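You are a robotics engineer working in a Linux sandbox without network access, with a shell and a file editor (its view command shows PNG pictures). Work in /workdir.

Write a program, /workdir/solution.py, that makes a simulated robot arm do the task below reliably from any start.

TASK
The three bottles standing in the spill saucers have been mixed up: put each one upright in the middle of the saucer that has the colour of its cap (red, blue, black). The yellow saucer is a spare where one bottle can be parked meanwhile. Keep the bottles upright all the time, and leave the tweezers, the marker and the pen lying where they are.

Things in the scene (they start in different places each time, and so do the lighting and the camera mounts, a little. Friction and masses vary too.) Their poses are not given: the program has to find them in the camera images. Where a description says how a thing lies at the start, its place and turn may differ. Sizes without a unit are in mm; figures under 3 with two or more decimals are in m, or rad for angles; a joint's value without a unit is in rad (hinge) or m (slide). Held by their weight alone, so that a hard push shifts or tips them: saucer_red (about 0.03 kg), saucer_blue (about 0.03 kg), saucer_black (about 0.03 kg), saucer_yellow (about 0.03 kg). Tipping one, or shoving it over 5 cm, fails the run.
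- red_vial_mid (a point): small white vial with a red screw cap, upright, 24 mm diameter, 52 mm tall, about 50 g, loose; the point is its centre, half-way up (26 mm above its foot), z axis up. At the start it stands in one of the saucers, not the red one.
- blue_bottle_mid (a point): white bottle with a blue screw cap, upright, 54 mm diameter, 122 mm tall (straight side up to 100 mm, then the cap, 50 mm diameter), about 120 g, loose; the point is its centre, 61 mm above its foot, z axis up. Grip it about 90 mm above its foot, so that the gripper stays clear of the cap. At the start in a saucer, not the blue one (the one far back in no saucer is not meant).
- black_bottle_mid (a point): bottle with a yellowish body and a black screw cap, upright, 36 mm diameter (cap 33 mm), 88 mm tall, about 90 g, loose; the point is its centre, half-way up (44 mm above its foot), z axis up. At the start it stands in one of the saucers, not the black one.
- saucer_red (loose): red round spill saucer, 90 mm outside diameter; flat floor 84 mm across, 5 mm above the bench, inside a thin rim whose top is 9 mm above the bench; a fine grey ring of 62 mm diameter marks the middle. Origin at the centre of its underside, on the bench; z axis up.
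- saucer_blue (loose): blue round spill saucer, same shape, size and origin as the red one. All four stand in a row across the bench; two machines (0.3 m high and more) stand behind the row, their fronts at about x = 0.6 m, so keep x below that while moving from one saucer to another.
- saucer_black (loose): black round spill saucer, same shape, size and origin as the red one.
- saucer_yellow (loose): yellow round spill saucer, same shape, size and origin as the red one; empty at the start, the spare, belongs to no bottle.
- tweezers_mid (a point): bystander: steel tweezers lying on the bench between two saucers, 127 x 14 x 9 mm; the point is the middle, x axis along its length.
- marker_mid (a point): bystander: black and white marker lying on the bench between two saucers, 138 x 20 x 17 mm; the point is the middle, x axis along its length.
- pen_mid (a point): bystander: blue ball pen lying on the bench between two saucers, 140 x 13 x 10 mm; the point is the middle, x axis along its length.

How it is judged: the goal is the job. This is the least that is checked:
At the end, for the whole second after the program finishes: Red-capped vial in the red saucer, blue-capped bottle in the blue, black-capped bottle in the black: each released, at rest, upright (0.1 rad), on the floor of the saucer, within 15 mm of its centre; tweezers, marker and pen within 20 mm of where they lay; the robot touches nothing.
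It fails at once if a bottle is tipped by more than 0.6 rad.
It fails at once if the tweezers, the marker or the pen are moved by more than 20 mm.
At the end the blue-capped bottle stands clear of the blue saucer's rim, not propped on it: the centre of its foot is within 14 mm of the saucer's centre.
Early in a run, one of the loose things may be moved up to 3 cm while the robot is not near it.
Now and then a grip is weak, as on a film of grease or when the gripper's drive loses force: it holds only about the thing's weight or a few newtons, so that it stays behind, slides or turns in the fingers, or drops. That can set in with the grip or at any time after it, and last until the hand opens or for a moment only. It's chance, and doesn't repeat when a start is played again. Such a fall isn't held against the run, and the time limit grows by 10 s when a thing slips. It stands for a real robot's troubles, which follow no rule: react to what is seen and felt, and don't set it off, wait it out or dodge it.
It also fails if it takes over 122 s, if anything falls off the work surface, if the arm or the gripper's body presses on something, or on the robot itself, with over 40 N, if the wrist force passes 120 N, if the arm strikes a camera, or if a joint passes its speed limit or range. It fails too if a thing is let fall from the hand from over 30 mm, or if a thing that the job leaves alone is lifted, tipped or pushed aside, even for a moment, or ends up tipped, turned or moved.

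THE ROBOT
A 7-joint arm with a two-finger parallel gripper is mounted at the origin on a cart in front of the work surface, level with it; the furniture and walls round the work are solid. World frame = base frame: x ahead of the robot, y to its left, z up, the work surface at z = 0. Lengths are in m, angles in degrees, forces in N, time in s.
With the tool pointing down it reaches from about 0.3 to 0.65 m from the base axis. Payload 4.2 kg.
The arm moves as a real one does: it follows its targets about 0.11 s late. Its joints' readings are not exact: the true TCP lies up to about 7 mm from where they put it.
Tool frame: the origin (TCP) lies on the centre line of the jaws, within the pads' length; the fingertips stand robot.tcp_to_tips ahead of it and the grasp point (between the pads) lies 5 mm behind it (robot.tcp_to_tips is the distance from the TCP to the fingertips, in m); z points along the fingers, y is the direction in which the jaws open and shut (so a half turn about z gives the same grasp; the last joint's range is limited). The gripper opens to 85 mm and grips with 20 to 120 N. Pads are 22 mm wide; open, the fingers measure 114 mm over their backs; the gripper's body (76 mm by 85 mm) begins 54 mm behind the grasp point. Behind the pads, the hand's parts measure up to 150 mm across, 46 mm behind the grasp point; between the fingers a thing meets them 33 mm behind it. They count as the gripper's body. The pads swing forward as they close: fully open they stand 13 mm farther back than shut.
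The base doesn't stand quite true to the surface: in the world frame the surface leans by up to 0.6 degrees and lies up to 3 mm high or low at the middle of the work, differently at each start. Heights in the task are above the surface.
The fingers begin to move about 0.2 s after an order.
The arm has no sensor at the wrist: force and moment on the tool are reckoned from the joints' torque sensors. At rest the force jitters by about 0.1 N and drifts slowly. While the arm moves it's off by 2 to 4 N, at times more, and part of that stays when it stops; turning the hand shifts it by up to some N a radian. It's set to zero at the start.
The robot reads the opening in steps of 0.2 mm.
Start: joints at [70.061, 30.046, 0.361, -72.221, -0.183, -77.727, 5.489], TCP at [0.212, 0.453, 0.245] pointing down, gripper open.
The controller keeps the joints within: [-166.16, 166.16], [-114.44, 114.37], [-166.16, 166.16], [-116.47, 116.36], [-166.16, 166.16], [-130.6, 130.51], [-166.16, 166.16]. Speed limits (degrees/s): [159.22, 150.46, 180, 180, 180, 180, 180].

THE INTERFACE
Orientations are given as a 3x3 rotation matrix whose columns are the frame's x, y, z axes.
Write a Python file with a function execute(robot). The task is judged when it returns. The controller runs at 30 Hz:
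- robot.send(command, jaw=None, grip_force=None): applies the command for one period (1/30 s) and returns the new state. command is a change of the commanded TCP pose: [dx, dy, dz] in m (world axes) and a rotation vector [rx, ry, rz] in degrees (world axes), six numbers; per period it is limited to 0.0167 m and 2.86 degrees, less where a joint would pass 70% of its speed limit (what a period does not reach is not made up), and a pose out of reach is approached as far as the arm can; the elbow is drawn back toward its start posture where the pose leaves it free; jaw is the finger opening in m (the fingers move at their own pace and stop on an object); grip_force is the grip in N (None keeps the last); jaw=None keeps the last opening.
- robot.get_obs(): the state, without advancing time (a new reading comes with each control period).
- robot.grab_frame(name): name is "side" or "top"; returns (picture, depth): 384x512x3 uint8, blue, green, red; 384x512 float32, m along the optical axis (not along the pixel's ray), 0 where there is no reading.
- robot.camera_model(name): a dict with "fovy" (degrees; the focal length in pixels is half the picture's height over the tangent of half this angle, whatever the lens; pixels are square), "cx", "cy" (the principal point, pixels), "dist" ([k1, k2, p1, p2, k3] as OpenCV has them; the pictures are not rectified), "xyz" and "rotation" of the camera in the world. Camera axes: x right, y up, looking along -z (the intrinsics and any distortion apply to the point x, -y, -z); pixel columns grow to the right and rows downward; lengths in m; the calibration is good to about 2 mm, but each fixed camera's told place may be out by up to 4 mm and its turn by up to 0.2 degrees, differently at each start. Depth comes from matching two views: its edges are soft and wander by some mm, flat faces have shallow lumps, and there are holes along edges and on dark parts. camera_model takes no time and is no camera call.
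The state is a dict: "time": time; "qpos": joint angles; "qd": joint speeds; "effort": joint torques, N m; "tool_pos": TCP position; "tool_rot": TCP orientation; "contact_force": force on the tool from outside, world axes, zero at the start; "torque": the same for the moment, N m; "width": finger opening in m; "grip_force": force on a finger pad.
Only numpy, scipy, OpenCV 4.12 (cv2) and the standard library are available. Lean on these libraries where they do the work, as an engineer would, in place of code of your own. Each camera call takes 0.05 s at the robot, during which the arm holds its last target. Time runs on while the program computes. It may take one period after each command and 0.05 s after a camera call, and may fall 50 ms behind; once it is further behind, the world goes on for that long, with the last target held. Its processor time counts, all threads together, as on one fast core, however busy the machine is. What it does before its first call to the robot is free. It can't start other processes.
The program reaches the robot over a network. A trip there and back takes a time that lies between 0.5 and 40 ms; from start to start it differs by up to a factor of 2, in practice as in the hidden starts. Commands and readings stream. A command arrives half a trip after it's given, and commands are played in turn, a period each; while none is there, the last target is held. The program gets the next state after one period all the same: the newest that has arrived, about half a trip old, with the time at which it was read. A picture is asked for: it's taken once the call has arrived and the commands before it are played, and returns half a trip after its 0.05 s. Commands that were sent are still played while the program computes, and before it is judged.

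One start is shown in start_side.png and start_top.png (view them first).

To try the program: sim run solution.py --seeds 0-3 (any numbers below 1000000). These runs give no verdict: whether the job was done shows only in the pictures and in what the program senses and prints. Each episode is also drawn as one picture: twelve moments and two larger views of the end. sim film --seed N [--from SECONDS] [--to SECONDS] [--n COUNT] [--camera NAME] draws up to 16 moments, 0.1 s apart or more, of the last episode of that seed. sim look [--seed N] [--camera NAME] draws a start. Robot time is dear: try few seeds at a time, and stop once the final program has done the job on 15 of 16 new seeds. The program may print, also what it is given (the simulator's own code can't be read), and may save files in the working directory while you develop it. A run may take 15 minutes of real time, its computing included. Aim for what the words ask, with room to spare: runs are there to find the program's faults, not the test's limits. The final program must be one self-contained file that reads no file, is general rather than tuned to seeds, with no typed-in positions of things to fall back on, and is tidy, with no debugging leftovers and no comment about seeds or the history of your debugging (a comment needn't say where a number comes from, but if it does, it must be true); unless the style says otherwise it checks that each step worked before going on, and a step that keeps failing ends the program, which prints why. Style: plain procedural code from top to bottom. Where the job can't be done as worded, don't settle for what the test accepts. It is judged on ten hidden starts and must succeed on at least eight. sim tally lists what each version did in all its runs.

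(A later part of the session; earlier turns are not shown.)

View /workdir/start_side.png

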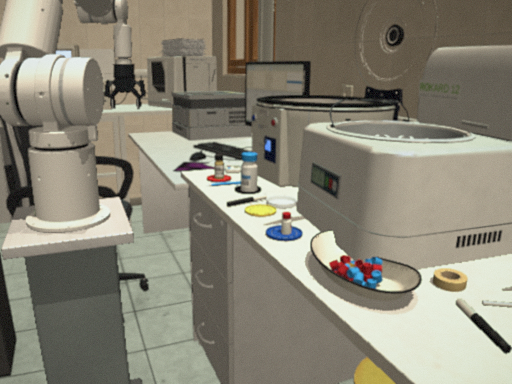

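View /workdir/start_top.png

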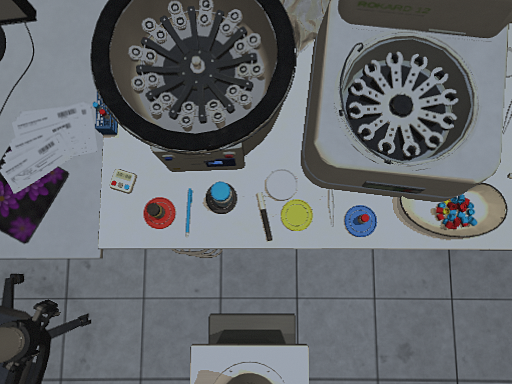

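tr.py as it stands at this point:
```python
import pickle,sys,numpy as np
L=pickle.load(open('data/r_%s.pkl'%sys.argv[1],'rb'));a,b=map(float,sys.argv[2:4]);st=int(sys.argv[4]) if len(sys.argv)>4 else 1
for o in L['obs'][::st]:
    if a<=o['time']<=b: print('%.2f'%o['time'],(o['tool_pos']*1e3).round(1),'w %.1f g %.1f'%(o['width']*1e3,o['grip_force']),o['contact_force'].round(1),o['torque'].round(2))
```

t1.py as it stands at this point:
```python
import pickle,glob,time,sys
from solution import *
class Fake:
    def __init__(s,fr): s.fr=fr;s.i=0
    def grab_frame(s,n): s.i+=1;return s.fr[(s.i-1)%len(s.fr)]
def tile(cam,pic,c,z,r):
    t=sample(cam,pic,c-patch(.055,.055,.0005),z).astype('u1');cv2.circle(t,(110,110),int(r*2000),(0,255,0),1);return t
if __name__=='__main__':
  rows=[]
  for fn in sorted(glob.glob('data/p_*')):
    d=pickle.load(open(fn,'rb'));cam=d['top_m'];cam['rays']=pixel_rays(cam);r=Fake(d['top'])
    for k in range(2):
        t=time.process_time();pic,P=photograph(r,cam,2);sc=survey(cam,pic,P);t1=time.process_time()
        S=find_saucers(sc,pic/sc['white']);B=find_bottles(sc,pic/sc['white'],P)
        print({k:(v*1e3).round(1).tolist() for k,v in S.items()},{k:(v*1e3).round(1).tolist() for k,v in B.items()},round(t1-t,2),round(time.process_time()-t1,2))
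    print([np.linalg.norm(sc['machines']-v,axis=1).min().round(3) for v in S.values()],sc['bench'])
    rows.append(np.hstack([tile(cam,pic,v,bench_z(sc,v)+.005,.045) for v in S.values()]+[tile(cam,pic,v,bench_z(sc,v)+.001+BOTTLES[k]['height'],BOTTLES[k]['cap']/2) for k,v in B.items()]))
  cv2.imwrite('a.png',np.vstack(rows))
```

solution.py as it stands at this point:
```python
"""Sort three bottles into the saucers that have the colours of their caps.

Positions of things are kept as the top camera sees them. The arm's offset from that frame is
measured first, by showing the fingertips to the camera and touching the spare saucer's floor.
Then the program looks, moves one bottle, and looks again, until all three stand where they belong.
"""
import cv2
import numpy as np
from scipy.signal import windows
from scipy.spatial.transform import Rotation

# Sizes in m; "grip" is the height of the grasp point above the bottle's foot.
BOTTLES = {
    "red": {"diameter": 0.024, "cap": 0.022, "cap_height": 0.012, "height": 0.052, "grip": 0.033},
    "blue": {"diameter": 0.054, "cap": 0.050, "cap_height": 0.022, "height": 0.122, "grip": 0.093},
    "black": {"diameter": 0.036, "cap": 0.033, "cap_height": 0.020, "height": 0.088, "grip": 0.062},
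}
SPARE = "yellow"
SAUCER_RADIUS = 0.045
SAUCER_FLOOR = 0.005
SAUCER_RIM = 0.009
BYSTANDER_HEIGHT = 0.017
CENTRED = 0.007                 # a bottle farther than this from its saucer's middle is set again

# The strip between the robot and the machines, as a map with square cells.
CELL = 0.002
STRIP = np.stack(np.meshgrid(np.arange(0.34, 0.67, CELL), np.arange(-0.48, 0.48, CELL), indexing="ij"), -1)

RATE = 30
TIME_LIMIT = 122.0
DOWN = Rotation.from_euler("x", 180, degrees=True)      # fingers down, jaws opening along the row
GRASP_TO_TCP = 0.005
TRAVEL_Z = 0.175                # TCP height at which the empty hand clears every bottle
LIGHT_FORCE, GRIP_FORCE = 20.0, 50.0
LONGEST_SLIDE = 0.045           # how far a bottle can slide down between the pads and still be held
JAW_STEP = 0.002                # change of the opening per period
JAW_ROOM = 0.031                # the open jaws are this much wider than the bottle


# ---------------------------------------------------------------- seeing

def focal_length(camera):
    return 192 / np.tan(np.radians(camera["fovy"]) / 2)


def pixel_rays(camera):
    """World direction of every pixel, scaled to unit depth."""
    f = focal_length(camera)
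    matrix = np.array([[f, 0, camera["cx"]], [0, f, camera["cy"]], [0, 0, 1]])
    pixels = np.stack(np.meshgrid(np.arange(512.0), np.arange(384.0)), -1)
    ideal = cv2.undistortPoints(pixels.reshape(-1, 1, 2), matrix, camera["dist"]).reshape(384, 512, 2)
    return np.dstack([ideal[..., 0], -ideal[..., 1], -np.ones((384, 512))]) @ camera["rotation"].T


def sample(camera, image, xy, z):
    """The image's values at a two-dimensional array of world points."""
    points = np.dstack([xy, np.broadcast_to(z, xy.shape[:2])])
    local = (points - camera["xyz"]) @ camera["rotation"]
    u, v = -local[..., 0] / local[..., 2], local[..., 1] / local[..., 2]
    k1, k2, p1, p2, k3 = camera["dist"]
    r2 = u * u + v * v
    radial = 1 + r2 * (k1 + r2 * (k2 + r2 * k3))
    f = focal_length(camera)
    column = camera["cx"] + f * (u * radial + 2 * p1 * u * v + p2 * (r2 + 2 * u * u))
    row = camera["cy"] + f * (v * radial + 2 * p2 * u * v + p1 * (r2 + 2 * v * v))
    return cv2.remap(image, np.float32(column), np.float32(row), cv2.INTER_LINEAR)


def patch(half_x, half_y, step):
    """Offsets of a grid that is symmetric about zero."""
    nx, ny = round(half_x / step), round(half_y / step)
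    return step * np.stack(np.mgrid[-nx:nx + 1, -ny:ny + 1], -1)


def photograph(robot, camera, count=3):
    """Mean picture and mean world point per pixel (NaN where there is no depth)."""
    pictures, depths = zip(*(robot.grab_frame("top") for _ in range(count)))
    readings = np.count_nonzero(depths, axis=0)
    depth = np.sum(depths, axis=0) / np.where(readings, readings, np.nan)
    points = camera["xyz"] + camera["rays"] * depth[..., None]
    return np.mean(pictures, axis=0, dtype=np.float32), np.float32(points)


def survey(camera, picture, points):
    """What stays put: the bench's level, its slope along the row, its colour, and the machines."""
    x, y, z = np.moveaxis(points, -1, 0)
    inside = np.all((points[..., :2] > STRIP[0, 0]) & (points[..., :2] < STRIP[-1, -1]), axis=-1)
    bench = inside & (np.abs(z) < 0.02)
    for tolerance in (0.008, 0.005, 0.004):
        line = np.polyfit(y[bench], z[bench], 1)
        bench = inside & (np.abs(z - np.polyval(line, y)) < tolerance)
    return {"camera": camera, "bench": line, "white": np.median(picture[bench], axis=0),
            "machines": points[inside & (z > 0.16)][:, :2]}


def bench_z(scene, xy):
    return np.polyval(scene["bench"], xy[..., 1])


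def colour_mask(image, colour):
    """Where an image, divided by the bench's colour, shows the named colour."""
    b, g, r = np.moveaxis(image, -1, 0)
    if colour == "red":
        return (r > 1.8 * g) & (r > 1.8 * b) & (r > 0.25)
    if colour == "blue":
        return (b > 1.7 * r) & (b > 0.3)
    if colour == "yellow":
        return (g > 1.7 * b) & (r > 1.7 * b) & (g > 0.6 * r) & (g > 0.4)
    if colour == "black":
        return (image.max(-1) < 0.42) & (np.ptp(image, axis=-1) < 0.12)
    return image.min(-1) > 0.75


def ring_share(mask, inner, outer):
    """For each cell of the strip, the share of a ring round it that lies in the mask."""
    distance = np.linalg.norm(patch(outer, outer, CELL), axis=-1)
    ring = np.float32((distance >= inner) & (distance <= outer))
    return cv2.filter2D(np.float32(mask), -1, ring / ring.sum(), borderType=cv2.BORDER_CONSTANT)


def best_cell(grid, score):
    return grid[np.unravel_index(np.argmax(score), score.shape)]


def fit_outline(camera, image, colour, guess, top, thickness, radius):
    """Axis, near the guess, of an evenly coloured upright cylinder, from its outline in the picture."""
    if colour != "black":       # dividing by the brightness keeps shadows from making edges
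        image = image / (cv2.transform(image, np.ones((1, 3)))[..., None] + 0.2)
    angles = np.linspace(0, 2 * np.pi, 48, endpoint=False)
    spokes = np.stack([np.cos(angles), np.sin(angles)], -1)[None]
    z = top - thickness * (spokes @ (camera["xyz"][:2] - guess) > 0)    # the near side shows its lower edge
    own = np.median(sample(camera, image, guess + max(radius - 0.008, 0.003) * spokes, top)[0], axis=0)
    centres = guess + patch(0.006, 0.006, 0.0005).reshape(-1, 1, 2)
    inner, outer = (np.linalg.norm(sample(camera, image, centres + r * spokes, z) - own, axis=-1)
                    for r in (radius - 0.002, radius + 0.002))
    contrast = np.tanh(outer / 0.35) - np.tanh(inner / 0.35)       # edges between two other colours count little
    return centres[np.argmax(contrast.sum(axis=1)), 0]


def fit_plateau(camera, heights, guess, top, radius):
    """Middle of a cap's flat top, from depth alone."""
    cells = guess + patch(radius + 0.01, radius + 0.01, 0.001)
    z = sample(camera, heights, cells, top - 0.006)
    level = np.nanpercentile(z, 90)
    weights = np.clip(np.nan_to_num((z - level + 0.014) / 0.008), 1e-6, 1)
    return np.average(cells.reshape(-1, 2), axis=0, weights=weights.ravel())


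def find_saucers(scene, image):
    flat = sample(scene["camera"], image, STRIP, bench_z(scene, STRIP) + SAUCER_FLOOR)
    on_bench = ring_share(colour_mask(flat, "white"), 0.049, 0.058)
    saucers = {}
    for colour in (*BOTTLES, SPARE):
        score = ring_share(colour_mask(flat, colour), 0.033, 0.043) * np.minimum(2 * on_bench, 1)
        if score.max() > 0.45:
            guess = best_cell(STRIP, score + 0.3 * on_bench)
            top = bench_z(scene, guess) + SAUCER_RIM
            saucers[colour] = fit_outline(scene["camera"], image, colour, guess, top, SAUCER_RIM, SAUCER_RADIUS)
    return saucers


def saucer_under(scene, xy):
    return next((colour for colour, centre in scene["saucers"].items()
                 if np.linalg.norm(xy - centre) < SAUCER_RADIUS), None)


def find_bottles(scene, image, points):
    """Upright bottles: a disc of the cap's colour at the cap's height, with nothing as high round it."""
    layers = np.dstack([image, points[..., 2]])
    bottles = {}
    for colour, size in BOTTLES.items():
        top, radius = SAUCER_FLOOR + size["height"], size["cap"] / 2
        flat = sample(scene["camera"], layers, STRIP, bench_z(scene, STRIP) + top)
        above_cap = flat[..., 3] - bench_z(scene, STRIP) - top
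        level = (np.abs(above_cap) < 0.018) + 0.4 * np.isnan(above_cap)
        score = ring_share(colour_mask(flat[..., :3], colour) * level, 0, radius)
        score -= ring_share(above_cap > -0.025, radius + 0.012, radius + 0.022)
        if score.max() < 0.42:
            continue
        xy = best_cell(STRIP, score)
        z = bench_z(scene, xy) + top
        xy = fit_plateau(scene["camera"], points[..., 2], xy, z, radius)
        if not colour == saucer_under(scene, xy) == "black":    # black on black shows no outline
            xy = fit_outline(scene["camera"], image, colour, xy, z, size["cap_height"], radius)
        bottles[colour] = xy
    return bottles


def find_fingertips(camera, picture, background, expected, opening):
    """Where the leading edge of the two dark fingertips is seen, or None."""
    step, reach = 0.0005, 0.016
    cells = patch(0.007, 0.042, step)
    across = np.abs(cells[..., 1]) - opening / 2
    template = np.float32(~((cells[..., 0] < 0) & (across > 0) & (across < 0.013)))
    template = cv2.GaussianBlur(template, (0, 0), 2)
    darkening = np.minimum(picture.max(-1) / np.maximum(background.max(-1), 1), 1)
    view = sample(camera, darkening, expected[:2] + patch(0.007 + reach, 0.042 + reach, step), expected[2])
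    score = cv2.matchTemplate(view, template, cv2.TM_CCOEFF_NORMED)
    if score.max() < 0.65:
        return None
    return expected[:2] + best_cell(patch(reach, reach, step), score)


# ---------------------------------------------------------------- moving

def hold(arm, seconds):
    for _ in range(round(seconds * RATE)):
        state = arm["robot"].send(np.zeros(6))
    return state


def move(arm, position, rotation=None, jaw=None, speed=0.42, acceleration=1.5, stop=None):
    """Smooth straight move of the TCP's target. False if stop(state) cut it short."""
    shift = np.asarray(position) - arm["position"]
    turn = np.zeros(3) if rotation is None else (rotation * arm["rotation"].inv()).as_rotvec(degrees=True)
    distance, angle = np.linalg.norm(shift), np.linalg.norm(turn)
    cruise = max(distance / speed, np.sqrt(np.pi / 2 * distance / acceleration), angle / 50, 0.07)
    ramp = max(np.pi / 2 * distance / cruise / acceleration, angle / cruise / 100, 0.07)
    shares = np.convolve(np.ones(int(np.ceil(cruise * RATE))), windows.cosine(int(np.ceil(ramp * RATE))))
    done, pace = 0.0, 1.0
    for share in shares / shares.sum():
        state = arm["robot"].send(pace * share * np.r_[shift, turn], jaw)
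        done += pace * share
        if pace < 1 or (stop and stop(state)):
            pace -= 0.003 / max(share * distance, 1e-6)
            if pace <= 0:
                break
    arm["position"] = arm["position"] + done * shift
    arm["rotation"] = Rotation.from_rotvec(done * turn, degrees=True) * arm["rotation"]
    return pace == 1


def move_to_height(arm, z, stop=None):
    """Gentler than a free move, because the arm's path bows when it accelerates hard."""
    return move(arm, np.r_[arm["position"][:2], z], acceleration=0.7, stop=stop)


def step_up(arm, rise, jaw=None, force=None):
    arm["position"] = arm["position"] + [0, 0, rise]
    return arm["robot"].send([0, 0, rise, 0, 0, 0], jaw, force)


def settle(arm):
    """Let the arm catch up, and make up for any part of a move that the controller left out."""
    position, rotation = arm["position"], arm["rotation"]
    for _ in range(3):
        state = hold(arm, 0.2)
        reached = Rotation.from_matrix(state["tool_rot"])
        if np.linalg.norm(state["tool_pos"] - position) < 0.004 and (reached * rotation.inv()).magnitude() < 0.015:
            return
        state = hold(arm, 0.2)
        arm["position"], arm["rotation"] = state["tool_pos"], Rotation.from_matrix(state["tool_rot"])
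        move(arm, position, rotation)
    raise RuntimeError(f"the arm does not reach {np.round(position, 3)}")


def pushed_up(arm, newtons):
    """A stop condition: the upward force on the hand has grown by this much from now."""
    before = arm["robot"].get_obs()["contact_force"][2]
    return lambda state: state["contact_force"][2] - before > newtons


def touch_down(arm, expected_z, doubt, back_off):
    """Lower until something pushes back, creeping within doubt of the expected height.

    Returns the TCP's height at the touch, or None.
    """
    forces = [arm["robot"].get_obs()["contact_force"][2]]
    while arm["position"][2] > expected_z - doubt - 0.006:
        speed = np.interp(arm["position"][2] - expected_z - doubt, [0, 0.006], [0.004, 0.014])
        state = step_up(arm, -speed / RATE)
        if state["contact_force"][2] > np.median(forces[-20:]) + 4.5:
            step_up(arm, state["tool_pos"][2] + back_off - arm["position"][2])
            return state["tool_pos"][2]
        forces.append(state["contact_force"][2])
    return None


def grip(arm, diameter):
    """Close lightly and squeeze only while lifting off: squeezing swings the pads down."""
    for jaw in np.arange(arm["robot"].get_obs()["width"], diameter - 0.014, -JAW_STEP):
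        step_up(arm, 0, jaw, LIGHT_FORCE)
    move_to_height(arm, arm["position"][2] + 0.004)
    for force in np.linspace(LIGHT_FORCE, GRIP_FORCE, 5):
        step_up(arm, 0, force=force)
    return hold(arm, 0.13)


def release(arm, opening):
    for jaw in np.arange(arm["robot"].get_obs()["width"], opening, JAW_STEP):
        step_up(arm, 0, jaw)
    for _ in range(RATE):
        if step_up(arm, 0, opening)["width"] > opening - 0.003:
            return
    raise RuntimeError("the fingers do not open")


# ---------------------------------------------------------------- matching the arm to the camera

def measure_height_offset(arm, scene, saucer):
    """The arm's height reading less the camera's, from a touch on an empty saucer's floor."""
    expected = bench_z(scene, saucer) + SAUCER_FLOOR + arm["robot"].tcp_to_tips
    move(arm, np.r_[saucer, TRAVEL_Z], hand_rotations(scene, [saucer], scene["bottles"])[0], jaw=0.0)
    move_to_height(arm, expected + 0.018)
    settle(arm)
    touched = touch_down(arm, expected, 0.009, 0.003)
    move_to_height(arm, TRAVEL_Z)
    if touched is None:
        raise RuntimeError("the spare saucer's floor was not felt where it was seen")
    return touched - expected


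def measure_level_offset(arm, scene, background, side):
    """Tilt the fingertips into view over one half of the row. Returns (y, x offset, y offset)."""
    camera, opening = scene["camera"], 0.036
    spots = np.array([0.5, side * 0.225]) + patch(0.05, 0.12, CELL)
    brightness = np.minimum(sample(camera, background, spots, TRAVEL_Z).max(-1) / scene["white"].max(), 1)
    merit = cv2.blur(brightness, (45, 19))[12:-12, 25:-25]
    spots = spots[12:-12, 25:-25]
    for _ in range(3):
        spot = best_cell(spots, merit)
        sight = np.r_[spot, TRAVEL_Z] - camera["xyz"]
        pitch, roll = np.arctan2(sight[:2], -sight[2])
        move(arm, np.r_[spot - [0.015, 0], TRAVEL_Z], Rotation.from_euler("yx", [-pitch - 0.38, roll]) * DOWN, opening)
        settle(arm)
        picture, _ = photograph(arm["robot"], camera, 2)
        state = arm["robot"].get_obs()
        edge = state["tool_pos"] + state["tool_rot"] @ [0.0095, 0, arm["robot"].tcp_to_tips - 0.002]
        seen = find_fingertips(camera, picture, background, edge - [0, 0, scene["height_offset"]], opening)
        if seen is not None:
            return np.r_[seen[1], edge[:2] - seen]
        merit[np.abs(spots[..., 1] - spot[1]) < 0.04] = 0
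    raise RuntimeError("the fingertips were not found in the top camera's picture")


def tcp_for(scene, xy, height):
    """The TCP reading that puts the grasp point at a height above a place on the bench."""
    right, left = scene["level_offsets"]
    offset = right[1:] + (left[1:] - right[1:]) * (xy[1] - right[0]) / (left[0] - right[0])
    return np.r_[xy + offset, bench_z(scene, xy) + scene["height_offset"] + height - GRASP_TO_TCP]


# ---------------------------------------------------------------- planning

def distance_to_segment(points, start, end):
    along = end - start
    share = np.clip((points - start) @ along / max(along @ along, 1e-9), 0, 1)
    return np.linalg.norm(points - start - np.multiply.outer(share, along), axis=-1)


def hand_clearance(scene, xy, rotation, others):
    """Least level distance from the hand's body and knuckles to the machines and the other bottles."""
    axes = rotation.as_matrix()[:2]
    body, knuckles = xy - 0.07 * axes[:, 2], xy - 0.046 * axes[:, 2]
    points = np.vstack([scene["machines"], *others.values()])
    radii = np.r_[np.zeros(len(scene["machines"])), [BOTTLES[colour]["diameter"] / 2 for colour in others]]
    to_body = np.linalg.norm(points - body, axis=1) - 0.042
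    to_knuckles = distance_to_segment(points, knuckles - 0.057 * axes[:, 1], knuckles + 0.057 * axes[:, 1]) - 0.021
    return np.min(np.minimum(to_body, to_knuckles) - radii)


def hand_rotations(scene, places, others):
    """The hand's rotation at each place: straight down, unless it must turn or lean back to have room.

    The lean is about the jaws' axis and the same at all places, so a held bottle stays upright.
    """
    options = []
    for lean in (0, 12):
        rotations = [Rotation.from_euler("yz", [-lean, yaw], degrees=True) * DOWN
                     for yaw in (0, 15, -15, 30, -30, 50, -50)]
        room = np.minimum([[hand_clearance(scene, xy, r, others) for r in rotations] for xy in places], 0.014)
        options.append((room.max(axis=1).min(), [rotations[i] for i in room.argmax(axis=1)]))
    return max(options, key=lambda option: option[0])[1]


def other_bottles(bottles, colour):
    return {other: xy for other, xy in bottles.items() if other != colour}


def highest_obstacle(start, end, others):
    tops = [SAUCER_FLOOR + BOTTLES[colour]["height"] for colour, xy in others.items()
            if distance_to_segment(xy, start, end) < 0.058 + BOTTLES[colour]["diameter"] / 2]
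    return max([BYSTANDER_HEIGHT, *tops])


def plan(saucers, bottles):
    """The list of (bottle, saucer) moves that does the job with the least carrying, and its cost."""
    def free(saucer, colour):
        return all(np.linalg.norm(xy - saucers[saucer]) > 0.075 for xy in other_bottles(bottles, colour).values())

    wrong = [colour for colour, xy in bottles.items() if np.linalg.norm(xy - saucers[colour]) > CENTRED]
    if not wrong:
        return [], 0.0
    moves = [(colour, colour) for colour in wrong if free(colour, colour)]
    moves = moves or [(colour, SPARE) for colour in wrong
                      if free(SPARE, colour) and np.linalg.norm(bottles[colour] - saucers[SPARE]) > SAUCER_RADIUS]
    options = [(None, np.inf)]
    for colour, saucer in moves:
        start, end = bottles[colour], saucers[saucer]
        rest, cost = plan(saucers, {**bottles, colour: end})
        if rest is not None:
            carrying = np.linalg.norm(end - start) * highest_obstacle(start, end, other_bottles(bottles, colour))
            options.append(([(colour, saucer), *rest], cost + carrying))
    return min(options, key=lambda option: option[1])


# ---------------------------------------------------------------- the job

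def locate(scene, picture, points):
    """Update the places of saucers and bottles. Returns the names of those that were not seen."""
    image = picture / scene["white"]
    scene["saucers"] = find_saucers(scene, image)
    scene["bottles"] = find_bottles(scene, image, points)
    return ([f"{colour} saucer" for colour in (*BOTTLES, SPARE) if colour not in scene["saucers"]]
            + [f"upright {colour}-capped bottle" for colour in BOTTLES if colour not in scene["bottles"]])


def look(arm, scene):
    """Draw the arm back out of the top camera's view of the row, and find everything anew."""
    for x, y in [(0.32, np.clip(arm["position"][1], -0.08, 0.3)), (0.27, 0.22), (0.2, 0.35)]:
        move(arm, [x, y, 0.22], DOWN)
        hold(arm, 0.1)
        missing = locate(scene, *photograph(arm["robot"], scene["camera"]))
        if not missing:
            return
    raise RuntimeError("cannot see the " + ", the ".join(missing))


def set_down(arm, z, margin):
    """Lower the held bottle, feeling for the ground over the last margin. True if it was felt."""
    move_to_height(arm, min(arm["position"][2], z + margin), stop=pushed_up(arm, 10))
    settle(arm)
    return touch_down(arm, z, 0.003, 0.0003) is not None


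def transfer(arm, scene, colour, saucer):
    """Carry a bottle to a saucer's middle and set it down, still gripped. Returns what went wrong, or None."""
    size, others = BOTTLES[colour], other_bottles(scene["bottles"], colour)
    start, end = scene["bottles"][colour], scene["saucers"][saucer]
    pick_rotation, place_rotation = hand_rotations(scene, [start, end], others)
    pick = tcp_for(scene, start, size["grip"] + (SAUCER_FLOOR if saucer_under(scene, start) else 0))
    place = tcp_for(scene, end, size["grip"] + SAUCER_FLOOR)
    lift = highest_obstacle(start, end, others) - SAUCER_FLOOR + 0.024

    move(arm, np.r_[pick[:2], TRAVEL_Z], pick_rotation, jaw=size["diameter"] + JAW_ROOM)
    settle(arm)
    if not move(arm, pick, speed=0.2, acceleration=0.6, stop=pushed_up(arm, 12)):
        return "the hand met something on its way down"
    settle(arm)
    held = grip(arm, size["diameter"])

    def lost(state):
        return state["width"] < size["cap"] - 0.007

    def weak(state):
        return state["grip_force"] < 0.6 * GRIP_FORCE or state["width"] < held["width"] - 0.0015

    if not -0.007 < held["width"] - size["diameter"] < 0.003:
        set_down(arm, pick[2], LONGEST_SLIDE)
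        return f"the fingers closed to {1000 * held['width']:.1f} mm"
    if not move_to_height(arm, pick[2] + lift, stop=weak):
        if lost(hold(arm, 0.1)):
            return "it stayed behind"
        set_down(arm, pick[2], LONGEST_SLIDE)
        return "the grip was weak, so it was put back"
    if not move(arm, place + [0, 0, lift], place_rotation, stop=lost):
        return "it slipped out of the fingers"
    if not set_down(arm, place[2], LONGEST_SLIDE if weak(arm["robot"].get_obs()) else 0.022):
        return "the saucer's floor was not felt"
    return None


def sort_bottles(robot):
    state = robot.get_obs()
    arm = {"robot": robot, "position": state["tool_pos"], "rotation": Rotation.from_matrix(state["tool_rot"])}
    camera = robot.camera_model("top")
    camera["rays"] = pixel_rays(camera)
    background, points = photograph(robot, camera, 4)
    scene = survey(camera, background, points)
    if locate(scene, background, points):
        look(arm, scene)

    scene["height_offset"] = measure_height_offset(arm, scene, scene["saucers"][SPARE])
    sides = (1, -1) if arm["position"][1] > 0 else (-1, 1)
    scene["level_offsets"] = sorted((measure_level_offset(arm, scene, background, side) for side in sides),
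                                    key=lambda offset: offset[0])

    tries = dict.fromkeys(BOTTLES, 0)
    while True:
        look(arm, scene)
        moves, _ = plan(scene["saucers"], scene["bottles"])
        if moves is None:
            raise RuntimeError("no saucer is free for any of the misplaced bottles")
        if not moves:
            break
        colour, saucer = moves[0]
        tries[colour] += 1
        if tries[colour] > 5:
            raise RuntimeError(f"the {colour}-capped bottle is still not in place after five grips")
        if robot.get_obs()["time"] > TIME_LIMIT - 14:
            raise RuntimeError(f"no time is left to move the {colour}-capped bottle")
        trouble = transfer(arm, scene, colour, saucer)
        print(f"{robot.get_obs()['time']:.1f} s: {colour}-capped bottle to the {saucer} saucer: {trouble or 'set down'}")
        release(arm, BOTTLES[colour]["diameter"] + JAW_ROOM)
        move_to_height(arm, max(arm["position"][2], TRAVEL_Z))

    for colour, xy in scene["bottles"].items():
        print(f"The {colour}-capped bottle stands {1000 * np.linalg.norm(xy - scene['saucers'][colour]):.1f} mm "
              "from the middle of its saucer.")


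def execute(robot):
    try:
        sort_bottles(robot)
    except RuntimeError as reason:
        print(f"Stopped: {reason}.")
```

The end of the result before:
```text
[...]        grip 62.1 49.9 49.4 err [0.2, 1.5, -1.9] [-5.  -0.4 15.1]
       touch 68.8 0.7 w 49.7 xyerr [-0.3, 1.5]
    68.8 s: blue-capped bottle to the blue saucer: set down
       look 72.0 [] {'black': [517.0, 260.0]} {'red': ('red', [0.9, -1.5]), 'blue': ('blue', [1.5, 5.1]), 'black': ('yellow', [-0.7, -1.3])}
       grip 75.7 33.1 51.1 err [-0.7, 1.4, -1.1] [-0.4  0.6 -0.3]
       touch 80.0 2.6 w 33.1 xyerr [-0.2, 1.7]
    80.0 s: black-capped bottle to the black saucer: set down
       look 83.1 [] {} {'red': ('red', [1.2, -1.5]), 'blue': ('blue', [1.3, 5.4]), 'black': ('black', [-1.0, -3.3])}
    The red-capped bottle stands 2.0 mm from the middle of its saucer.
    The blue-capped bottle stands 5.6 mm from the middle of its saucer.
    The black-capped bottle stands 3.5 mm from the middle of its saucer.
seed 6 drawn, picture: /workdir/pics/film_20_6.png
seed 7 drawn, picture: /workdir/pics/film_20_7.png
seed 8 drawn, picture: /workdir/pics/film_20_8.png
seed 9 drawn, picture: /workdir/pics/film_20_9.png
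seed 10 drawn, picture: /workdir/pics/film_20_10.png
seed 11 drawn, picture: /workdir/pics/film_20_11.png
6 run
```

```bash
cd /workdir; python3 tr.py 0.34447 27.8 29.2; echo; python3 tr.py 0.34447 38.4 40 ; cat > t5.py <<'E'
from t1 import *
T=[]
for fn in sorted(glob.glob('data/r_*')):
  L=pickle.load(open(fn,'rb'));sc=L['scene'];cam=sc['camera'];R={}
  for i,(pic,P) in enumerate(L['looks']):
    image=pic/sc['white'];layers=np.dstack([image,P[...,2]])
    def rec(k,score,col):
        g=best_cell(STRIP,score);far=np.linalg.norm(STRIP-g,axis=-1)>.05
        R.setdefault(k,[]).append((score.max(),score[far].max()))
        if i==0 and k in('black','Sblack'): R[k+'c']=[tuple(best_cell(cv2.blur(col,(5,5)),score)[[0,2]])] if k=='black' else [(0,0)]
    for c,size in BOTTLES.items():
        top, radius = SAUCER_FLOOR + size["height"], size["cap"] / 2
        flat = sample(cam, layers, STRIP, bench_z(sc, STRIP) + top)
        a = flat[..., 3] - bench_z(sc, STRIP) - top
        level = (np.abs(a) < 0.018) + 0.4 * np.isnan(a)
        rec(c,ring_share(colour_mask(flat[..., :3], c) * level, 0, radius)-ring_share(a > -0.025, radius + 0.012, radius + 0.022),flat[...,:3].copy())
    flat = sample(cam, image, STRIP, bench_z(sc, STRIP) + SAUCER_FLOOR);ob = ring_share(colour_mask(flat, "white"), 0.049, 0.058)
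    for c in (*BOTTLES,SPARE): rec('S'+c,ring_share(colour_mask(flat, c), 0.033, 0.043) * np.minimum(2 * ob, 1),flat)
  R.pop('Sblackc');print(fn[7:14],sc['white'].round(),' '.join('%s %.2f/%.2f'%(k,np.min(v,0)[0],np.max(v,0)[1]) for k,v in R.items()))
  if '36640' in fn: cv2.imwrite('a.png',cv2.resize(pic[140:270,100:420].astype('u1'),None,fx=4,fy=4))
E
python3 t5.py
```

View /workdir/a.png

```text
27.81 [ 482.6 -338.9   38.5] w 21.7 g 50.9 [-1.2 -0.2  0.4] [-0.   -0.1   0.03]
27.84 [ 482.5 -338.9   38.9] w 21.7 g 50.9 [-0.9 -0.7 -0.4] [ 0.   -0.03 -0.  ]
27.88 [ 482.2 -338.7   39.1] w 21.7 g 50.9 [-0.1  0.5 -0.4] [-0.01  0.    0.01]
27.91 [ 482.  -338.6   39.1] w 21.7 g 50.9 [-0.9  0.9 -0.4] [-0.02 -0.01  0.06]
27.94 [ 481.9 -338.5   39.1] w 21.7 g 50.9 [-0.9  0.3 -0.2] [-0.   -0.03  0.02]
27.98 [ 481.8 -338.4   39.1] w 21.7 g 51.0 [-1.   0.5 -0. ] [ 0.   -0.05  0.04]
28.01 [ 481.7 -338.4   39.1] w 21.7 g 51.0 [-1.   0.6  0.1] [-0.01 -0.05  0.05]
28.04 [ 481.6 -338.3   39.1] w 21.7 g 51.0 [-0.9  0.1 -0. ] [ 0.   -0.05  0.01]
28.07 [ 481.4 -338.2   39. ] w 21.7 g 51.0 [-0.9  0.8  0.6] [-0.01 -0.09  0.07]
28.11 [ 481.1 -338.    39.1] w 21.7 g 51.0 [-0.3  0.8  0.1] [-0.   -0.06  0.05]
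28.14 [ 480.6 -337.7   39.4] w 21.7 g 51.0 [-0.6  0.1  0.9] [ 0.02 -0.12  0.01]
28.18 [ 480.1 -337.4   40.3] w 21.7 g 51.0 [-0.5  0.1 -1.2] [-0.01 -0.02  0.01]
28.21 [ 479.4 -337.    41.6] w 21.7 g 51.0 [-1.1  1.3 -0.1] [-0.02 -0.08  0.09]
28.24 [ 478.7 -336.5   43.5] w 22.8 g 18.3 [-0.3  0.2 -0.4] [ 0.   -0.05  0.02]
28.27 [ 478.  -336.1   46.1] w 23.3 g 5.9 [-0.4 -0.1 -0.4] [ 0.01 -0.03 -0.  ]
28.31 [ 477.3 -335.7   49. ] w 23.3 g 4.8 [-1.6  0.6  0.6] [ 0.03 -0.05  0.03]
28.34 [ 477.4 -335.7   52.1] w 23.3 g 3.4 [-1.   1.7 -0.3] [-0.    0.04  0.07]
28.38 [ 478.3 -336.4   55. ] w 21.4 g 53.6 [-1.5  0.8 -1.2] [-0.03  0.05  0.06]
28.41 [ 479.4 -337.    57.1] w 21.4 g 53.6 [-2.3  0.8  0.1] [-0.04 -0.05  0.09]
28.44 [ 480.2 -337.6   58.5] w 21.4 g 53.6 [-1.7  0.6  0.3] [-0.04 -0.08  0.08]
28.48 [ 480.6 -337.9   59. ] w 21.4 g 53.6 [-2.1  1.3  0.4] [-0.04 -0.09  0.11]
28.51 [ 480.6 -337.9   59. ] w 21.4 g 53.6 [-2.7  1.9 -0.5] [-0.04 -0.06  0.15]
28.54 [ 480.6 -337.8   59. ] w 21.4 g 53.6 [-2.5  1.8 -0.4] [-0.03 -0.06  0.13]
28.57 [ 480.7 -337.8   59. ] w 21.4 g 53.6 [-2.5  2.  -0.3] [-0.03 -0.06  0.14]
28.61 [ 480.8 -337.9   59.1] w 21.4 g 53.6 [-2.8  1.7 -0.2] [-0.02 -0.06  0.13]
28.64 [ 480.8 -337.9   59.1] w 21.4 g 53.6 [-2.5  1.4 -0.6] [-0.03 -0.05  0.12]
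28.68 [ 481.  -338.    59.1] w 21.4 g 53.6 [-2.3  1.6 -0.7] [-0.03 -0.05  0.12]
28.71 [ 481.  -338.    59.1] w 21.4 g 53.6 [-2.   1.6 -0.7] [-0.04 -0.04  0.12]
28.74 [ 481.1 -338.    59.1] w 21.4 g 53.6 [-1.9  1.4 -0.2] [-0.02 -0.05  0.1 ]
28.77 [ 481.1 -338.1   59.1] w 21.4 g 53.6 [-2.1  1.4  0. ] [-0.03 -0.07  0.11]
28.81 [ 481.1 -338.1   59.1] w 21.4 g 53.6 [-1.9  1.2 -0.1] [-0.02 -0.06  0.1 ]
28.84 [ 481.2 -338.1   59.1] w 21.4 g 53.6 [-1.9  1.2  0.2] [-0.02 -0.07  0.1 ]
28.88 [ 481.2 -338.1   59.1] w 21.4 g 53.6 [-1.7  0.8  0.2] [-0.02 -0.07  0.07]
28.91 [ 481.1 -338.1   58.8] w 21.4 g 53.6 [-1.9  0.8  1.3] [ 0.01 -0.13  0.07]
28.94 [ 480.9 -338.1   58.4] w 21.4 g 53.6 [-2.2  0.2  0.7] [ 0.01 -0.12  0.05]
28.98 [ 480.7 -337.9   57.8] w 21.4 g 53.6 [-2.2 -1.2  1.6] [ 0.05 -0.15 -0.03]
29.01 [ 480.4 -337.8   57.1] w 21.4 g 53.6 [-1.5 -0.   1. ] [ 0.03 -0.12  0.02]
29.04 [ 480.2 -337.6   56.3] w 21.4 g 53.6 [-0.8  0.1 -0.3] [ 0.   -0.05  0.01]
29.07 [ 479.8 -337.4   55.5] w 21.4 g 53.6 [-0.6 -0.1  0. ] [ 0.01 -0.05  0.01]
29.11 [ 479.8 -337.4   54.8] w 21.4 g 53.6 [-0.9  0.5  0.7] [ 0.03 -0.06  0.02]
29.14 [ 480.2 -337.6   54.1] w 21.4 g 53.6 [-1.9  0.1  0.6] [ 0.02 -0.1   0.03]
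29.18 [ 480.7 -337.9   53.6] w 21.4 g 53.6 [-2.2  0.9  0.5] [-0.01 -0.11  0.09]

38.42 [ 480.7 -335.5   34.8] w 21.7 g 49.4 [-2.2  3.1 17.3] [0.5  0.2  0.05]
38.45 [ 480.7 -335.6   34.8] w 21.7 g 49.4 [-2.5  3.1 17.2] [0.49 0.19 0.06]
38.48 [ 480.7 -335.5   34.8] w 21.7 g 49.4 [-2.4  3.1 17.2] [0.49 0.19 0.06]
38.52 [ 480.7 -335.6   34.8] w 21.7 g 49.4 [-2.3  3.1 17.2] [0.48 0.19 0.07]
38.55 [ 480.8 -335.6   34.9] w 21.7 g 49.4 [-2.4  3.  17.1] [0.49 0.19 0.07]
38.58 [ 480.8 -335.6   34.9] w 21.7 g 48.5 [-2.1  2.   8.1] [0.28 0.21 0.03]
38.62 [ 480.7 -335.5   35.2] w 21.7 g 48.9 [-0.7  0.2 -0.4] [-0.01 -0.07  0.03]
38.65 [ 479.9 -335.1   35.8] w 21.7 g 48.9 [ 0.1 -0.1 -0.3] [-0.   -0.09  0.01]
38.68 [ 478.8 -334.6   37. ] w 21.7 g 48.9 [-0.1 -0.1 -0.9] [-0.   -0.04 -0.  ]
38.72 [ 477.5 -334.    39. ] w 21.7 g 48.9 [-1.4  0.2 -1.3] [ 0.   -0.04  0.03]
38.75 [ 476.6 -333.5   41.8] w 21.7 g 48.9 [-1.7  0.  -1.1] [0.   0.01 0.02]
38.78 [ 476.6 -333.2   45.5] w 21.7 g 48.9 [-0.2  1.2 -1.3] [0.   0.03 0.04]
38.82 [ 477.5 -333.2   50. ] w 21.7 g 48.9 [-0.5  1.6 -0.7] [-0.02 -0.    0.08]
38.85 [ 478.8 -333.4   54.8] w 21.7 g 48.9 [-1.3 -0.1  0.6] [ 0.01 -0.08  0.03]
38.88 [ 480.1 -333.6   59.5] w 22.3 g 25.7 [-1.7 -0.2  0.6] [ 0.02 -0.09  0.02]
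38.92 [ 481.4 -333.8   63.8] w 23.0 g 8.2 [-1.4  0.8  0.1] [-0.02 -0.05  0.07]
38.95 [ 482.3 -334.1   67.3] w 23.3 g 5.2 [-0.9  0.6 -0.6] [-0.03  0.02  0.04]
38.98 [ 483.  -334.2   69.8] w 23.3 g 3.5 [-1.2 -0.1  0.2] [-0.02 -0.01  0.03]
39.02 [ 483.4 -334.2   71.2] w 21.4 g 55.0 [-0.4  0.1 -0.3] [-0.04 -0.02  0.03]
39.05 [ 483.4 -334.2   71.6] w 21.4 g 53.5 [-0.9 -0.   0.1] [-0.02 -0.03  0.02]
39.08 [ 483.4 -333.9   71.6] w 21.4 g 53.5 [-1.2 -0.1 -1.2] [0.   0.02 0.  ]
39.12 [ 483.3 -333.7   71.5] w 21.4 g 53.5 [-0.7  0.7 -0.4] [-0.   -0.02  0.04]
39.15 [ 483.4 -333.6   71.5] w 21.4 g 53.5 [-0.7  0.5 -0.7] [-0.02 -0.    0.04]
39.18 [ 483.3 -333.5   71.5] w 21.4 g 53.5 [-0.6  0.6 -0.5] [ 0.01 -0.03  0.04]
39.22 [ 483.2 -333.6   71.5] w 21.4 g 53.5 [-0.6  0.6 -0.4] [ 0.   -0.03  0.03]
39.25 [ 483.1 -333.8   71.5] w 21.4 g 53.5 [-0.7  0.6 -0.2] [-0.01 -0.03  0.04]
39.28 [ 482.8 -334.1   71.4] w 21.4 g 53.5 [-1.2  0.9  0.1] [-0.01 -0.06  0.06]
39.32 [ 482.7 -334.3   71.5] w 21.4 g 53.5 [-1.1  1.5  0.3] [-0.02 -0.06  0.1 ]
39.35 [ 482.4 -334.6   71.5] w 21.4 g 53.5 [-0.8  1.1  0.4] [-0.   -0.05  0.07]
39.38 [ 482.3 -334.8   71.4] w 21.4 g 53.5 [-1.7  0.7 -0.1] [-0.01 -0.06  0.06]
39.42 [ 482.2 -334.9   71.4] w 21.4 g 53.5 [-2.2  0.9 -0.3] [-0.02 -0.05  0.08]
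39.45 [ 482.1 -335.    71.3] w 21.4 g 53.5 [-1.5  0.9  0. ] [-0.01 -0.04  0.07]
39.48 [ 481.9 -335.    70.9] w 21.4 g 53.5 [-0.7 -0.1 -0.2] [-0.01 -0.02  0.01]
39.52 [ 481.7 -334.9   70.4] w 21.4 g 53.5 [-0.5 -0.2  0.1] [ 0.01 -0.03  0.  ]
39.55 [ 481.5 -334.7   69.8] w 21.4 g 53.6 [-0.5  0.5  0.5] [-0.01 -0.06  0.02]
39.58 [ 481.2 -334.6   69. ] w 21.4 g 53.6 [-0.8 -0.5  1.1] [ 0.03 -0.11 -0.02]
39.62 [ 480.9 -334.4   68.3] w 21.4 g 53.6 [-0.9  0.3  0.5] [ 0.02 -0.08  0.02]
39.65 [ 480.5 -334.6   67.6] w 21.4 g 53.6 [-0.3  0.9  0.9] [-0.01 -0.07  0.06]
39.68 [ 480.2 -334.6   67. ] w 21.4 g 53.6 [-1.3  0.3  0.9] [ 0.01 -0.1   0.03]
39.72 [ 480.  -334.5   66.4] w 21.4 g 53.6 [-2.1  1.1  0.6] [ 0.02 -0.05  0.06]
39.75 [ 480.4 -334.7   65.9] w 21.4 g 53.6 [-1.3  0.9  0.3] [-0.   -0.07  0.05]
39.78 [ 480.9 -335.    65.4] w 21.4 g 53.6 [-1.   0.7  0.9] [ 0.01 -0.12  0.06]
39.82 [ 481.3 -335.4   65.1] w 21.4 g 53.6 [-1.3  0.8  0.5] [-0.01 -0.1   0.07]
39.85 [ 481.7 -335.5   64.8] w 21.4 g 53.6 [-1.7  0.3  1.4] [ 0.02 -0.14  0.04]
39.88 [ 482.  -335.8   64.4] w 21.4 g 53.6 [-1.9  0.8  1. ] [ 0.01 -0.13  0.07]
39.92 [ 482.2 -335.9   64. ] w 21.4 g 53.6 [-1.6  0.1  1.2] [ 0.   -0.14  0.04]
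39.95 [ 482.1 -335.9   63.5] w 21.4 g 53.6 [-1.4  0.5  1.5] [ 0.01 -0.14  0.06]
39.98 [ 481.9 -335.7   62.8] w 21.4 g 53.6 [-1.   1.5  1.4] [-0.   -0.13  0.09]
0.34447 [149. 157. 162.] red 0.65/0.00 blue 0.84/0.01 black 0.67/0.04 blackc 0.26/0.25 Sred 0.99/0.33 Sblue 0.99/0.34 Sblack 0.72/0.52 Syellow 1.00/0.33
0.34804 [181. 172. 164.] red 0.55/0.00 blue 0.79/0.00 black 0.76/0.06 blackc 0.26/0.33 Sred 0.96/0.33 Sblue 1.00/0.47 Sblack 0.73/0.60 Syellow 1.00/0.33
0.35152 [184. 179. 170.] red 0.48/0.00 blue 0.76/0.00 black 0.73/0.04 blackc 0.26/0.33 Sred 0.87/0.33 Sblue 1.00/0.32 Sblack 0.73/0.47 Syellow 1.00/0.33
0.35347 [172. 171. 166.] red 0.56/0.00 blue 0.79/0.00 black 0.62/0.09 blackc 0.26/0.29 Sred 0.95/0.33 Sblue 0.99/0.32 Sblack 0.73/0.63 Syellow 1.00/0.33
0.35427 [166. 178. 177.] red 0.70/0.06 blue 0.75/0.00 black 0.68/0.06 blackc 0.24/0.24 Sred 0.99/0.33 Sblue 1.00/0.33 Sblack 0.74/0.64 Syellow 0.93/0.33
0.35842 [161. 167. 172.] red 0.60/0.01 blue 0.78/0.00 black 0.76/0.11 blackc 0.27/0.27 Sred 0.97/0.33 Sblue 1.00/0.47 Sblack 0.69/0.47 Syellow 0.99/0.33
0.36640 [156. 150. 147.] red 0.64/0.00 blue 0.78/0.00 black 0.21/0.02 blackc 0.40/0.43 Sred 1.00/0.25 Sblue 0.99/0.41 Sblack 0.67/0.33 Syellow 1.00/0.33
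0.36763 [158. 155. 151.] red 0.64/0.00 blue 0.77/0.00 black 0.70/0.04 blackc 0.26/0.29 Sred 0.93/0.33 Sblue 1.00/0.47 Sblack 0.73/0.65 Syellow 1.00/0.33
0.36976 [155. 167. 175.] red 0.58/0.03 blue 0.73/0.00 black 0.71/0.04 blackc 0.37/0.38 Sred 0.97/0.32 Sblue 1.00/0.39 Sblack 0.72/0.31 Syellow 0.73/0.33
0.37019 [160. 170. 174.] red 0.65/0.00 blue 0.71/0.00 black 0.72/0.02 blackc 0.25/0.25 Sred 0.92/0.26 Sblue 1.00/0.31 Sblack 0.73/0.44 Syellow 1.00/0.33
0.38202 [187. 179. 172.] red 0.61/0.00 blue 0.74/0.00 black 0.75/0.07 blackc 0.27/0.32 Sred 1.00/0.33 Sblue 0.99/0.33 Sblack 0.96/0.50 Syellow 1.00/0.33
0.38355 [143. 160. 168.] red 0.59/0.11 blue 0.75/0.00 black 0.70/0.11 blackc 0.27/0.26 Sred 1.00/0.33 Sblue 1.00/0.40 Sblack 0.78/0.55 Syellow 0.72/0.34
```

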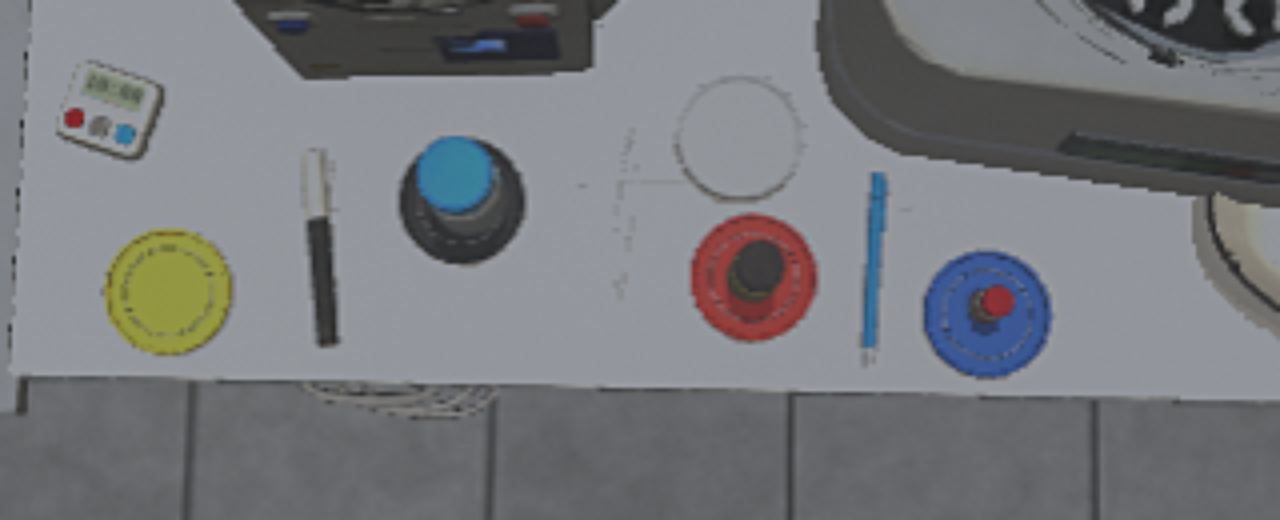

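```bash
cd /workdir; python3 - <<'E'
s=open('solution.py').read()
def rep(a,b):
    global s
    assert s.count(a)==1,a
    s=s.replace(a,b)
def between(a,b,t):
    global s
    i=s.index(a);j=s.index(b,i);s=s[:i]+t+s[j:]
between('def colour_mask','def ring_share','''def colour_mask(image, colour):
    """From 0 to 1, how well an image, divided by the bench's colour, shows the named colour."""
    b, g, r = np.moveaxis(image, -1, 0)
    if colour == "red":
        return (r - np.maximum(g, b) > 0.18) & (r - g > 2 * (g - b))
    if colour == "blue":
        return b - r > 0.18
    if colour == "yellow":
        return (np.minimum(r, g) - b > 0.18) & (r - g < g - b)
    if colour == "black":
        return np.clip((0.75 - image.max(-1)) / 0.3, 0, 1) * (np.ptp(image, axis=-1) < 0.13)
    return image.min(-1) > 0.75


''')
between('def find_saucers','            guess = best_cell','''def find_saucers(scene, image, points):
    """Saucers: a ring of their colour with bare bench round it."""
    flat = sample(scene["camera"], np.dstack([image, points[..., 2]]), STRIP, bench_z(scene, STRIP) + SAUCER_FLOOR)
    height = np.nan_to_num(flat[..., 3] - bench_z(scene, STRIP))
    on_bench = ring_share(colour_mask(flat[..., :3], "white") & (np.abs(height) < 0.025), 0.049, 0.058)
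    in_reach = (height > -0.02) & (height < 0.1)
    saucers = {}
    for colour in (*BOTTLES, SPARE):
        score = ring_share(colour_mask(flat[..., :3], colour) * in_reach, 0.033, 0.043)
        score *= np.minimum(on_bench / 0.65, 1)
        if score.max() > 0.4:
''')
rep('find_saucers(scene, image)\n','find_saucers(scene, image, points)\n')
s=s.replace('in_reach','near_bench')
rep('score.max() < 0.42','score.max() < 0.3')
rep('expected_z - doubt - 0.006:','expected_z - 2.5 * doubt:')
rep('[0, 0.006], [0.004, 0.014])','[0, 0.006, 0.02], [0.004, 0.014, 0.03])')
rep('''    move_to_height(arm, arm["position"][2] + 0.004)
''','''    move_to_height(arm, arm["position"][2] + 0.008)
''')
between('LONGEST_SLIDE =','JAW_STEP =','SLIDE_ROOM = 0.038              # room left under a carried bottle, in case it slides down between the pads\n')
between('def set_down','def transfer','''def set_down(arm, z, doubt):
    """Lower the held bottle until it stands, which should be near TCP height z. True if that was felt."""
    move_to_height(arm, min(arm["position"][2], z + SLIDE_ROOM), stop=pushed_up(arm, 10))
    settle(arm)
    return touch_down(arm, z, doubt, 0.0003) is not None


''')
rep('SAUCER_FLOOR + 0.024','SAUCER_FLOOR + SLIDE_ROOM')
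between('    if not -0.007 < held','        return "the saucer\'s floor was not felt"','''    if not -0.007 < held["width"] - size["diameter"] < 0.003:
        set_down(arm, pick[2], 0.001)
        return f"the fingers closed to {1000 * held['width']:.1f} mm"
    for _ in range(3):          # a grip that was weak for a moment only, and still has the body, may go on
        lifted = move_to_height(arm, pick[2] + lift, stop=weak)
        state = hold(arm, 0.15)
        if lifted or weak(state):
            break
    if lost(state):
        return "it stayed behind"
    if weak(state) or not lifted:
        set_down(arm, pick[2], 0.001)
        return "the grip was weak, so it was put back"
    if not move(arm, place + [0, 0, lift], place_rotation, stop=lost) or lost(hold(arm, 0.1)):
        return "it slipped out of the fingers"
    if not set_down(arm, place[2], 0.003):
''')
rep('''def set_down(arm, z, doubt):
    """Lower the held bottle until it stands, which should be near TCP height z. True if that was felt."""
    move_to_height(arm, min(arm["position"][2], z + SLIDE_ROOM), stop=pushed_up(arm, 10))
''','''def set_down(arm, z, doubt, lost):
    """Lower the held bottle until it stands, which should be near TCP height z. True if that was felt."""
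    blocked = pushed_up(arm, 10)
    if not move_to_height(arm, min(arm["position"][2], z + SLIDE_ROOM), lambda state: blocked(state) or lost(state)):
        return False
''')
s=s.replace('set_down(arm, pick[2], 0.001)','set_down(arm, pick[2], 0.001, lost)').replace('place[2], 0.003)','place[2], 0.003, lost)')
rep('''    blocked = pushed_up(arm, 10)
    if not move_to_height(arm, min(arm["position"][2], z + SLIDE_ROOM), lambda state: blocked(state) or lost(state)):
''','''    if not move_to_height(arm, min(arm["position"][2], z + SLIDE_ROOM), stop=lost):
''')
between('        if state["contact_force"][2] > np.median','    return None\n\n\ndef grip','''        unloaded = np.median(forces[-20:])
        if state["contact_force"][2] > unloaded + (4.5 if speed < 0.01 else 8):
            step_up(arm, state["tool_pos"][2] + back_off - arm["position"][2])
            return state["tool_pos"][2]
        forces.append(state["contact_force"][2])
''')
rep('tries[colour] > 5','tries[colour] > 6');rep('five grips','six grips')
open('solution.py','w').write(s)
s=open('t5.py').read()
s=s.replace("image=pic/sc['white'];","G=float(sys.argv[1]);image=(pic/sc['white']+G)/(1+G);")
s=s.replace('''ob = ring_share(colour_mask(flat, "white"),''','''h=np.nan_to_num(sample(cam,P[...,2],STRIP,bench_z(sc,STRIP)+.005)-bench_z(sc,STRIP));ob = ring_share(colour_mask(flat, "white")&(abs(h)<.025),''').replace("colour_mask(flat, c), 0.033, 0.043) * np.minimum(2 * ob","colour_mask(flat, c)*((h>-.02)&(h<.1)), 0.033, 0.043) * np.minimum(ob/.65").replace("R.pop('Sblackc');","R.pop('Sblackc');R.pop('blackc');")
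open('t5.py','w').write(s)
E
python3 t5.py 0; echo glare; python3 t5.py .3
python3 - <<'E'
import pickle,glob,numpy as np
for fn in sorted(glob.glob('/workdir/data/r_*')):
    O=pickle.load(open(fn,'rb'))['obs'];f=np.array([o['contact_force'][2] for o in O]);z=np.array([o['tool_pos'][2] for o in O]);v=np.diff(z,prepend=z[0])*30
    d=[f[i]-np.median(f[i-20:i]) for i in range(20,len(f)-8) if (v[i:i+8]<-.003).all() and v[i]>-.04]
    print(fn[-11:],len(d),np.round(np.sort(d)[-3:],1))
E
```

```text
0.34447 [149. 157. 162.] red 0.65/0.00 blue 0.84/0.01 black 0.67/0.17 Sred 1.00/0.34 Sblue 0.77/0.35 Sblack 0.72/0.40 Syellow 1.00/0.35
0.34804 [181. 172. 164.] red 0.55/0.00 blue 0.80/0.00 black 0.76/0.12 Sred 0.98/0.35 Sblue 0.82/0.50 Sblack 0.74/0.34 Syellow 1.00/0.35
0.35152 [184. 179. 170.] red 0.55/0.00 blue 0.76/0.00 black 0.73/0.12 Sred 0.88/0.34 Sblue 0.91/0.33 Sblack 0.75/0.34 Syellow 1.00/0.35
0.35347 [172. 171. 166.] red 0.56/0.00 blue 0.79/0.00 black 0.62/0.22 Sred 0.97/0.34 Sblue 0.94/0.34 Sblack 0.76/0.33 Syellow 1.00/0.35
0.35427 [166. 178. 177.] red 0.70/0.07 blue 0.76/0.00 black 0.68/0.17 Sred 1.00/0.35 Sblue 0.82/0.34 Sblack 0.74/0.38 Syellow 0.96/0.35
0.35842 [161. 167. 172.] red 0.60/0.01 blue 0.78/0.00 black 0.76/0.15 Sred 0.99/0.34 Sblue 0.99/0.49 Sblack 0.72/0.39 Syellow 1.00/0.34
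0.36640 [156. 150. 147.] red 0.70/0.02 blue 0.80/0.00 black 0.71/0.09 Sred 1.00/0.27 Sblue 1.00/0.48 Sblack 0.73/0.39 Syellow 1.00/0.36
0.36763 [158. 155. 151.] red 0.65/0.00 blue 0.77/0.00 black 0.71/0.14 Sred 0.95/0.35 Sblue 0.94/0.49 Sblack 0.73/0.37 Syellow 1.00/0.35
0.36976 [155. 167. 175.] red 0.61/0.04 blue 0.73/0.00 black 0.73/0.16 Sred 1.00/0.35 Sblue 0.86/0.42 Sblack 0.74/0.34 Syellow 0.74/0.35
0.37019 [160. 170. 174.] red 0.66/0.00 blue 0.71/0.00 black 0.72/0.16 Sred 0.94/0.27 Sblue 1.00/0.31 Sblack 0.73/0.30 Syellow 1.00/0.34
0.38202 [187. 179. 172.] red 0.61/0.02 blue 0.75/0.00 black 0.75/0.11 Sred 1.00/0.35 Sblue 0.78/0.33 Sblack 0.99/0.39 Syellow 1.00/0.35
0.38355 [143. 160. 168.] red 0.60/0.11 blue 0.75/0.00 black 0.70/0.18 Sred 1.00/0.35 Sblue 0.89/0.43 Sblack 0.80/0.56 Syellow 0.73/0.35
glare
0.34447 [149. 157. 162.] red 0.65/0.00 blue 0.84/0.01 black 0.67/0.08 Sred 1.00/0.34 Sblue 0.77/0.34 Sblack 0.73/0.34 Syellow 1.00/0.34
0.34804 [181. 172. 164.] red 0.55/0.00 blue 0.79/0.00 black 0.71/0.06 Sred 0.96/0.34 Sblue 0.81/0.50 Sblack 0.72/0.32 Syellow 1.00/0.35
0.35152 [184. 179. 170.] red 0.51/0.00 blue 0.76/0.00 black 0.69/0.06 Sred 0.87/0.34 Sblue 0.89/0.33 Sblack 0.71/0.32 Syellow 1.00/0.34
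0.35347 [172. 171. 166.] red 0.56/0.00 blue 0.78/0.00 black 0.62/0.14 Sred 0.95/0.34 Sblue 0.92/0.33 Sblack 0.75/0.36 Syellow 1.00/0.34
0.35427 [166. 178. 177.] red 0.70/0.06 blue 0.75/0.00 black 0.68/0.09 Sred 0.99/0.34 Sblue 0.80/0.34 Sblack 0.74/0.33 Syellow 0.94/0.34
0.35842 [161. 167. 172.] red 0.60/0.00 blue 0.78/0.00 black 0.76/0.11 Sred 0.98/0.34 Sblue 0.98/0.48 Sblack 0.67/0.36 Syellow 1.00/0.34
0.36640 [156. 150. 147.] red 0.69/0.00 blue 0.79/0.00 black 0.46/0.04 Sred 1.00/0.27 Sblue 1.00/0.46 Sblack 0.57/0.29 Syellow 1.00/0.34
0.36763 [158. 155. 151.] red 0.65/0.00 blue 0.77/0.00 black 0.71/0.07 Sred 0.94/0.34 Sblue 0.93/0.48 Sblack 0.73/0.36 Syellow 1.00/0.35
0.36976 [155. 167. 175.] red 0.58/0.04 blue 0.73/0.00 black 0.57/0.06 Sred 1.00/0.33 Sblue 0.84/0.41 Sblack 0.65/0.29 Syellow 0.73/0.34
0.37019 [160. 170. 174.] red 0.65/0.00 blue 0.71/0.00 black 0.72/0.08 Sred 0.93/0.27 Sblue 1.00/0.30 Sblack 0.73/0.27 Syellow 1.00/0.33
0.38202 [187. 179. 172.] red 0.61/0.00 blue 0.75/0.00 black 0.70/0.08 Sred 1.00/0.33 Sblue 0.77/0.33 Sblack 0.96/0.36 Syellow 1.00/0.34
0.38355 [143. 160. 168.] red 0.59/0.11 blue 0.75/0.00 black 0.70/0.12 Sred 1.00/0.35 Sblue 0.88/0.42 Sblack 0.79/0.54 Syellow 0.73/0.35
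0.34447.pkl 464 [1.8 1.9 1.9]
0.34804.pkl 565 [2.  2.  2.2]
0.35152.pkl 398 [1.6 1.7 1.8]
0.35347.pkl 463 [2.  2.1 2.2]
0.35427.pkl 721 [2.3 2.3 2.4]
0.35842.pkl 540 [1.7 2.1 2.2]
0.36640.pkl 31 [0.7 1.1 1.2]
0.36763.pkl 402 [2.1 2.1 2.2]
0.36976.pkl 490 [2.2 2.4 2.6]
0.37019.pkl 102 [2.2 2.5 2.6]
0.38202.pkl 497 [2.  2.  2.7]
0.38355.pkl 559 [1.9 2.  2.7]
```

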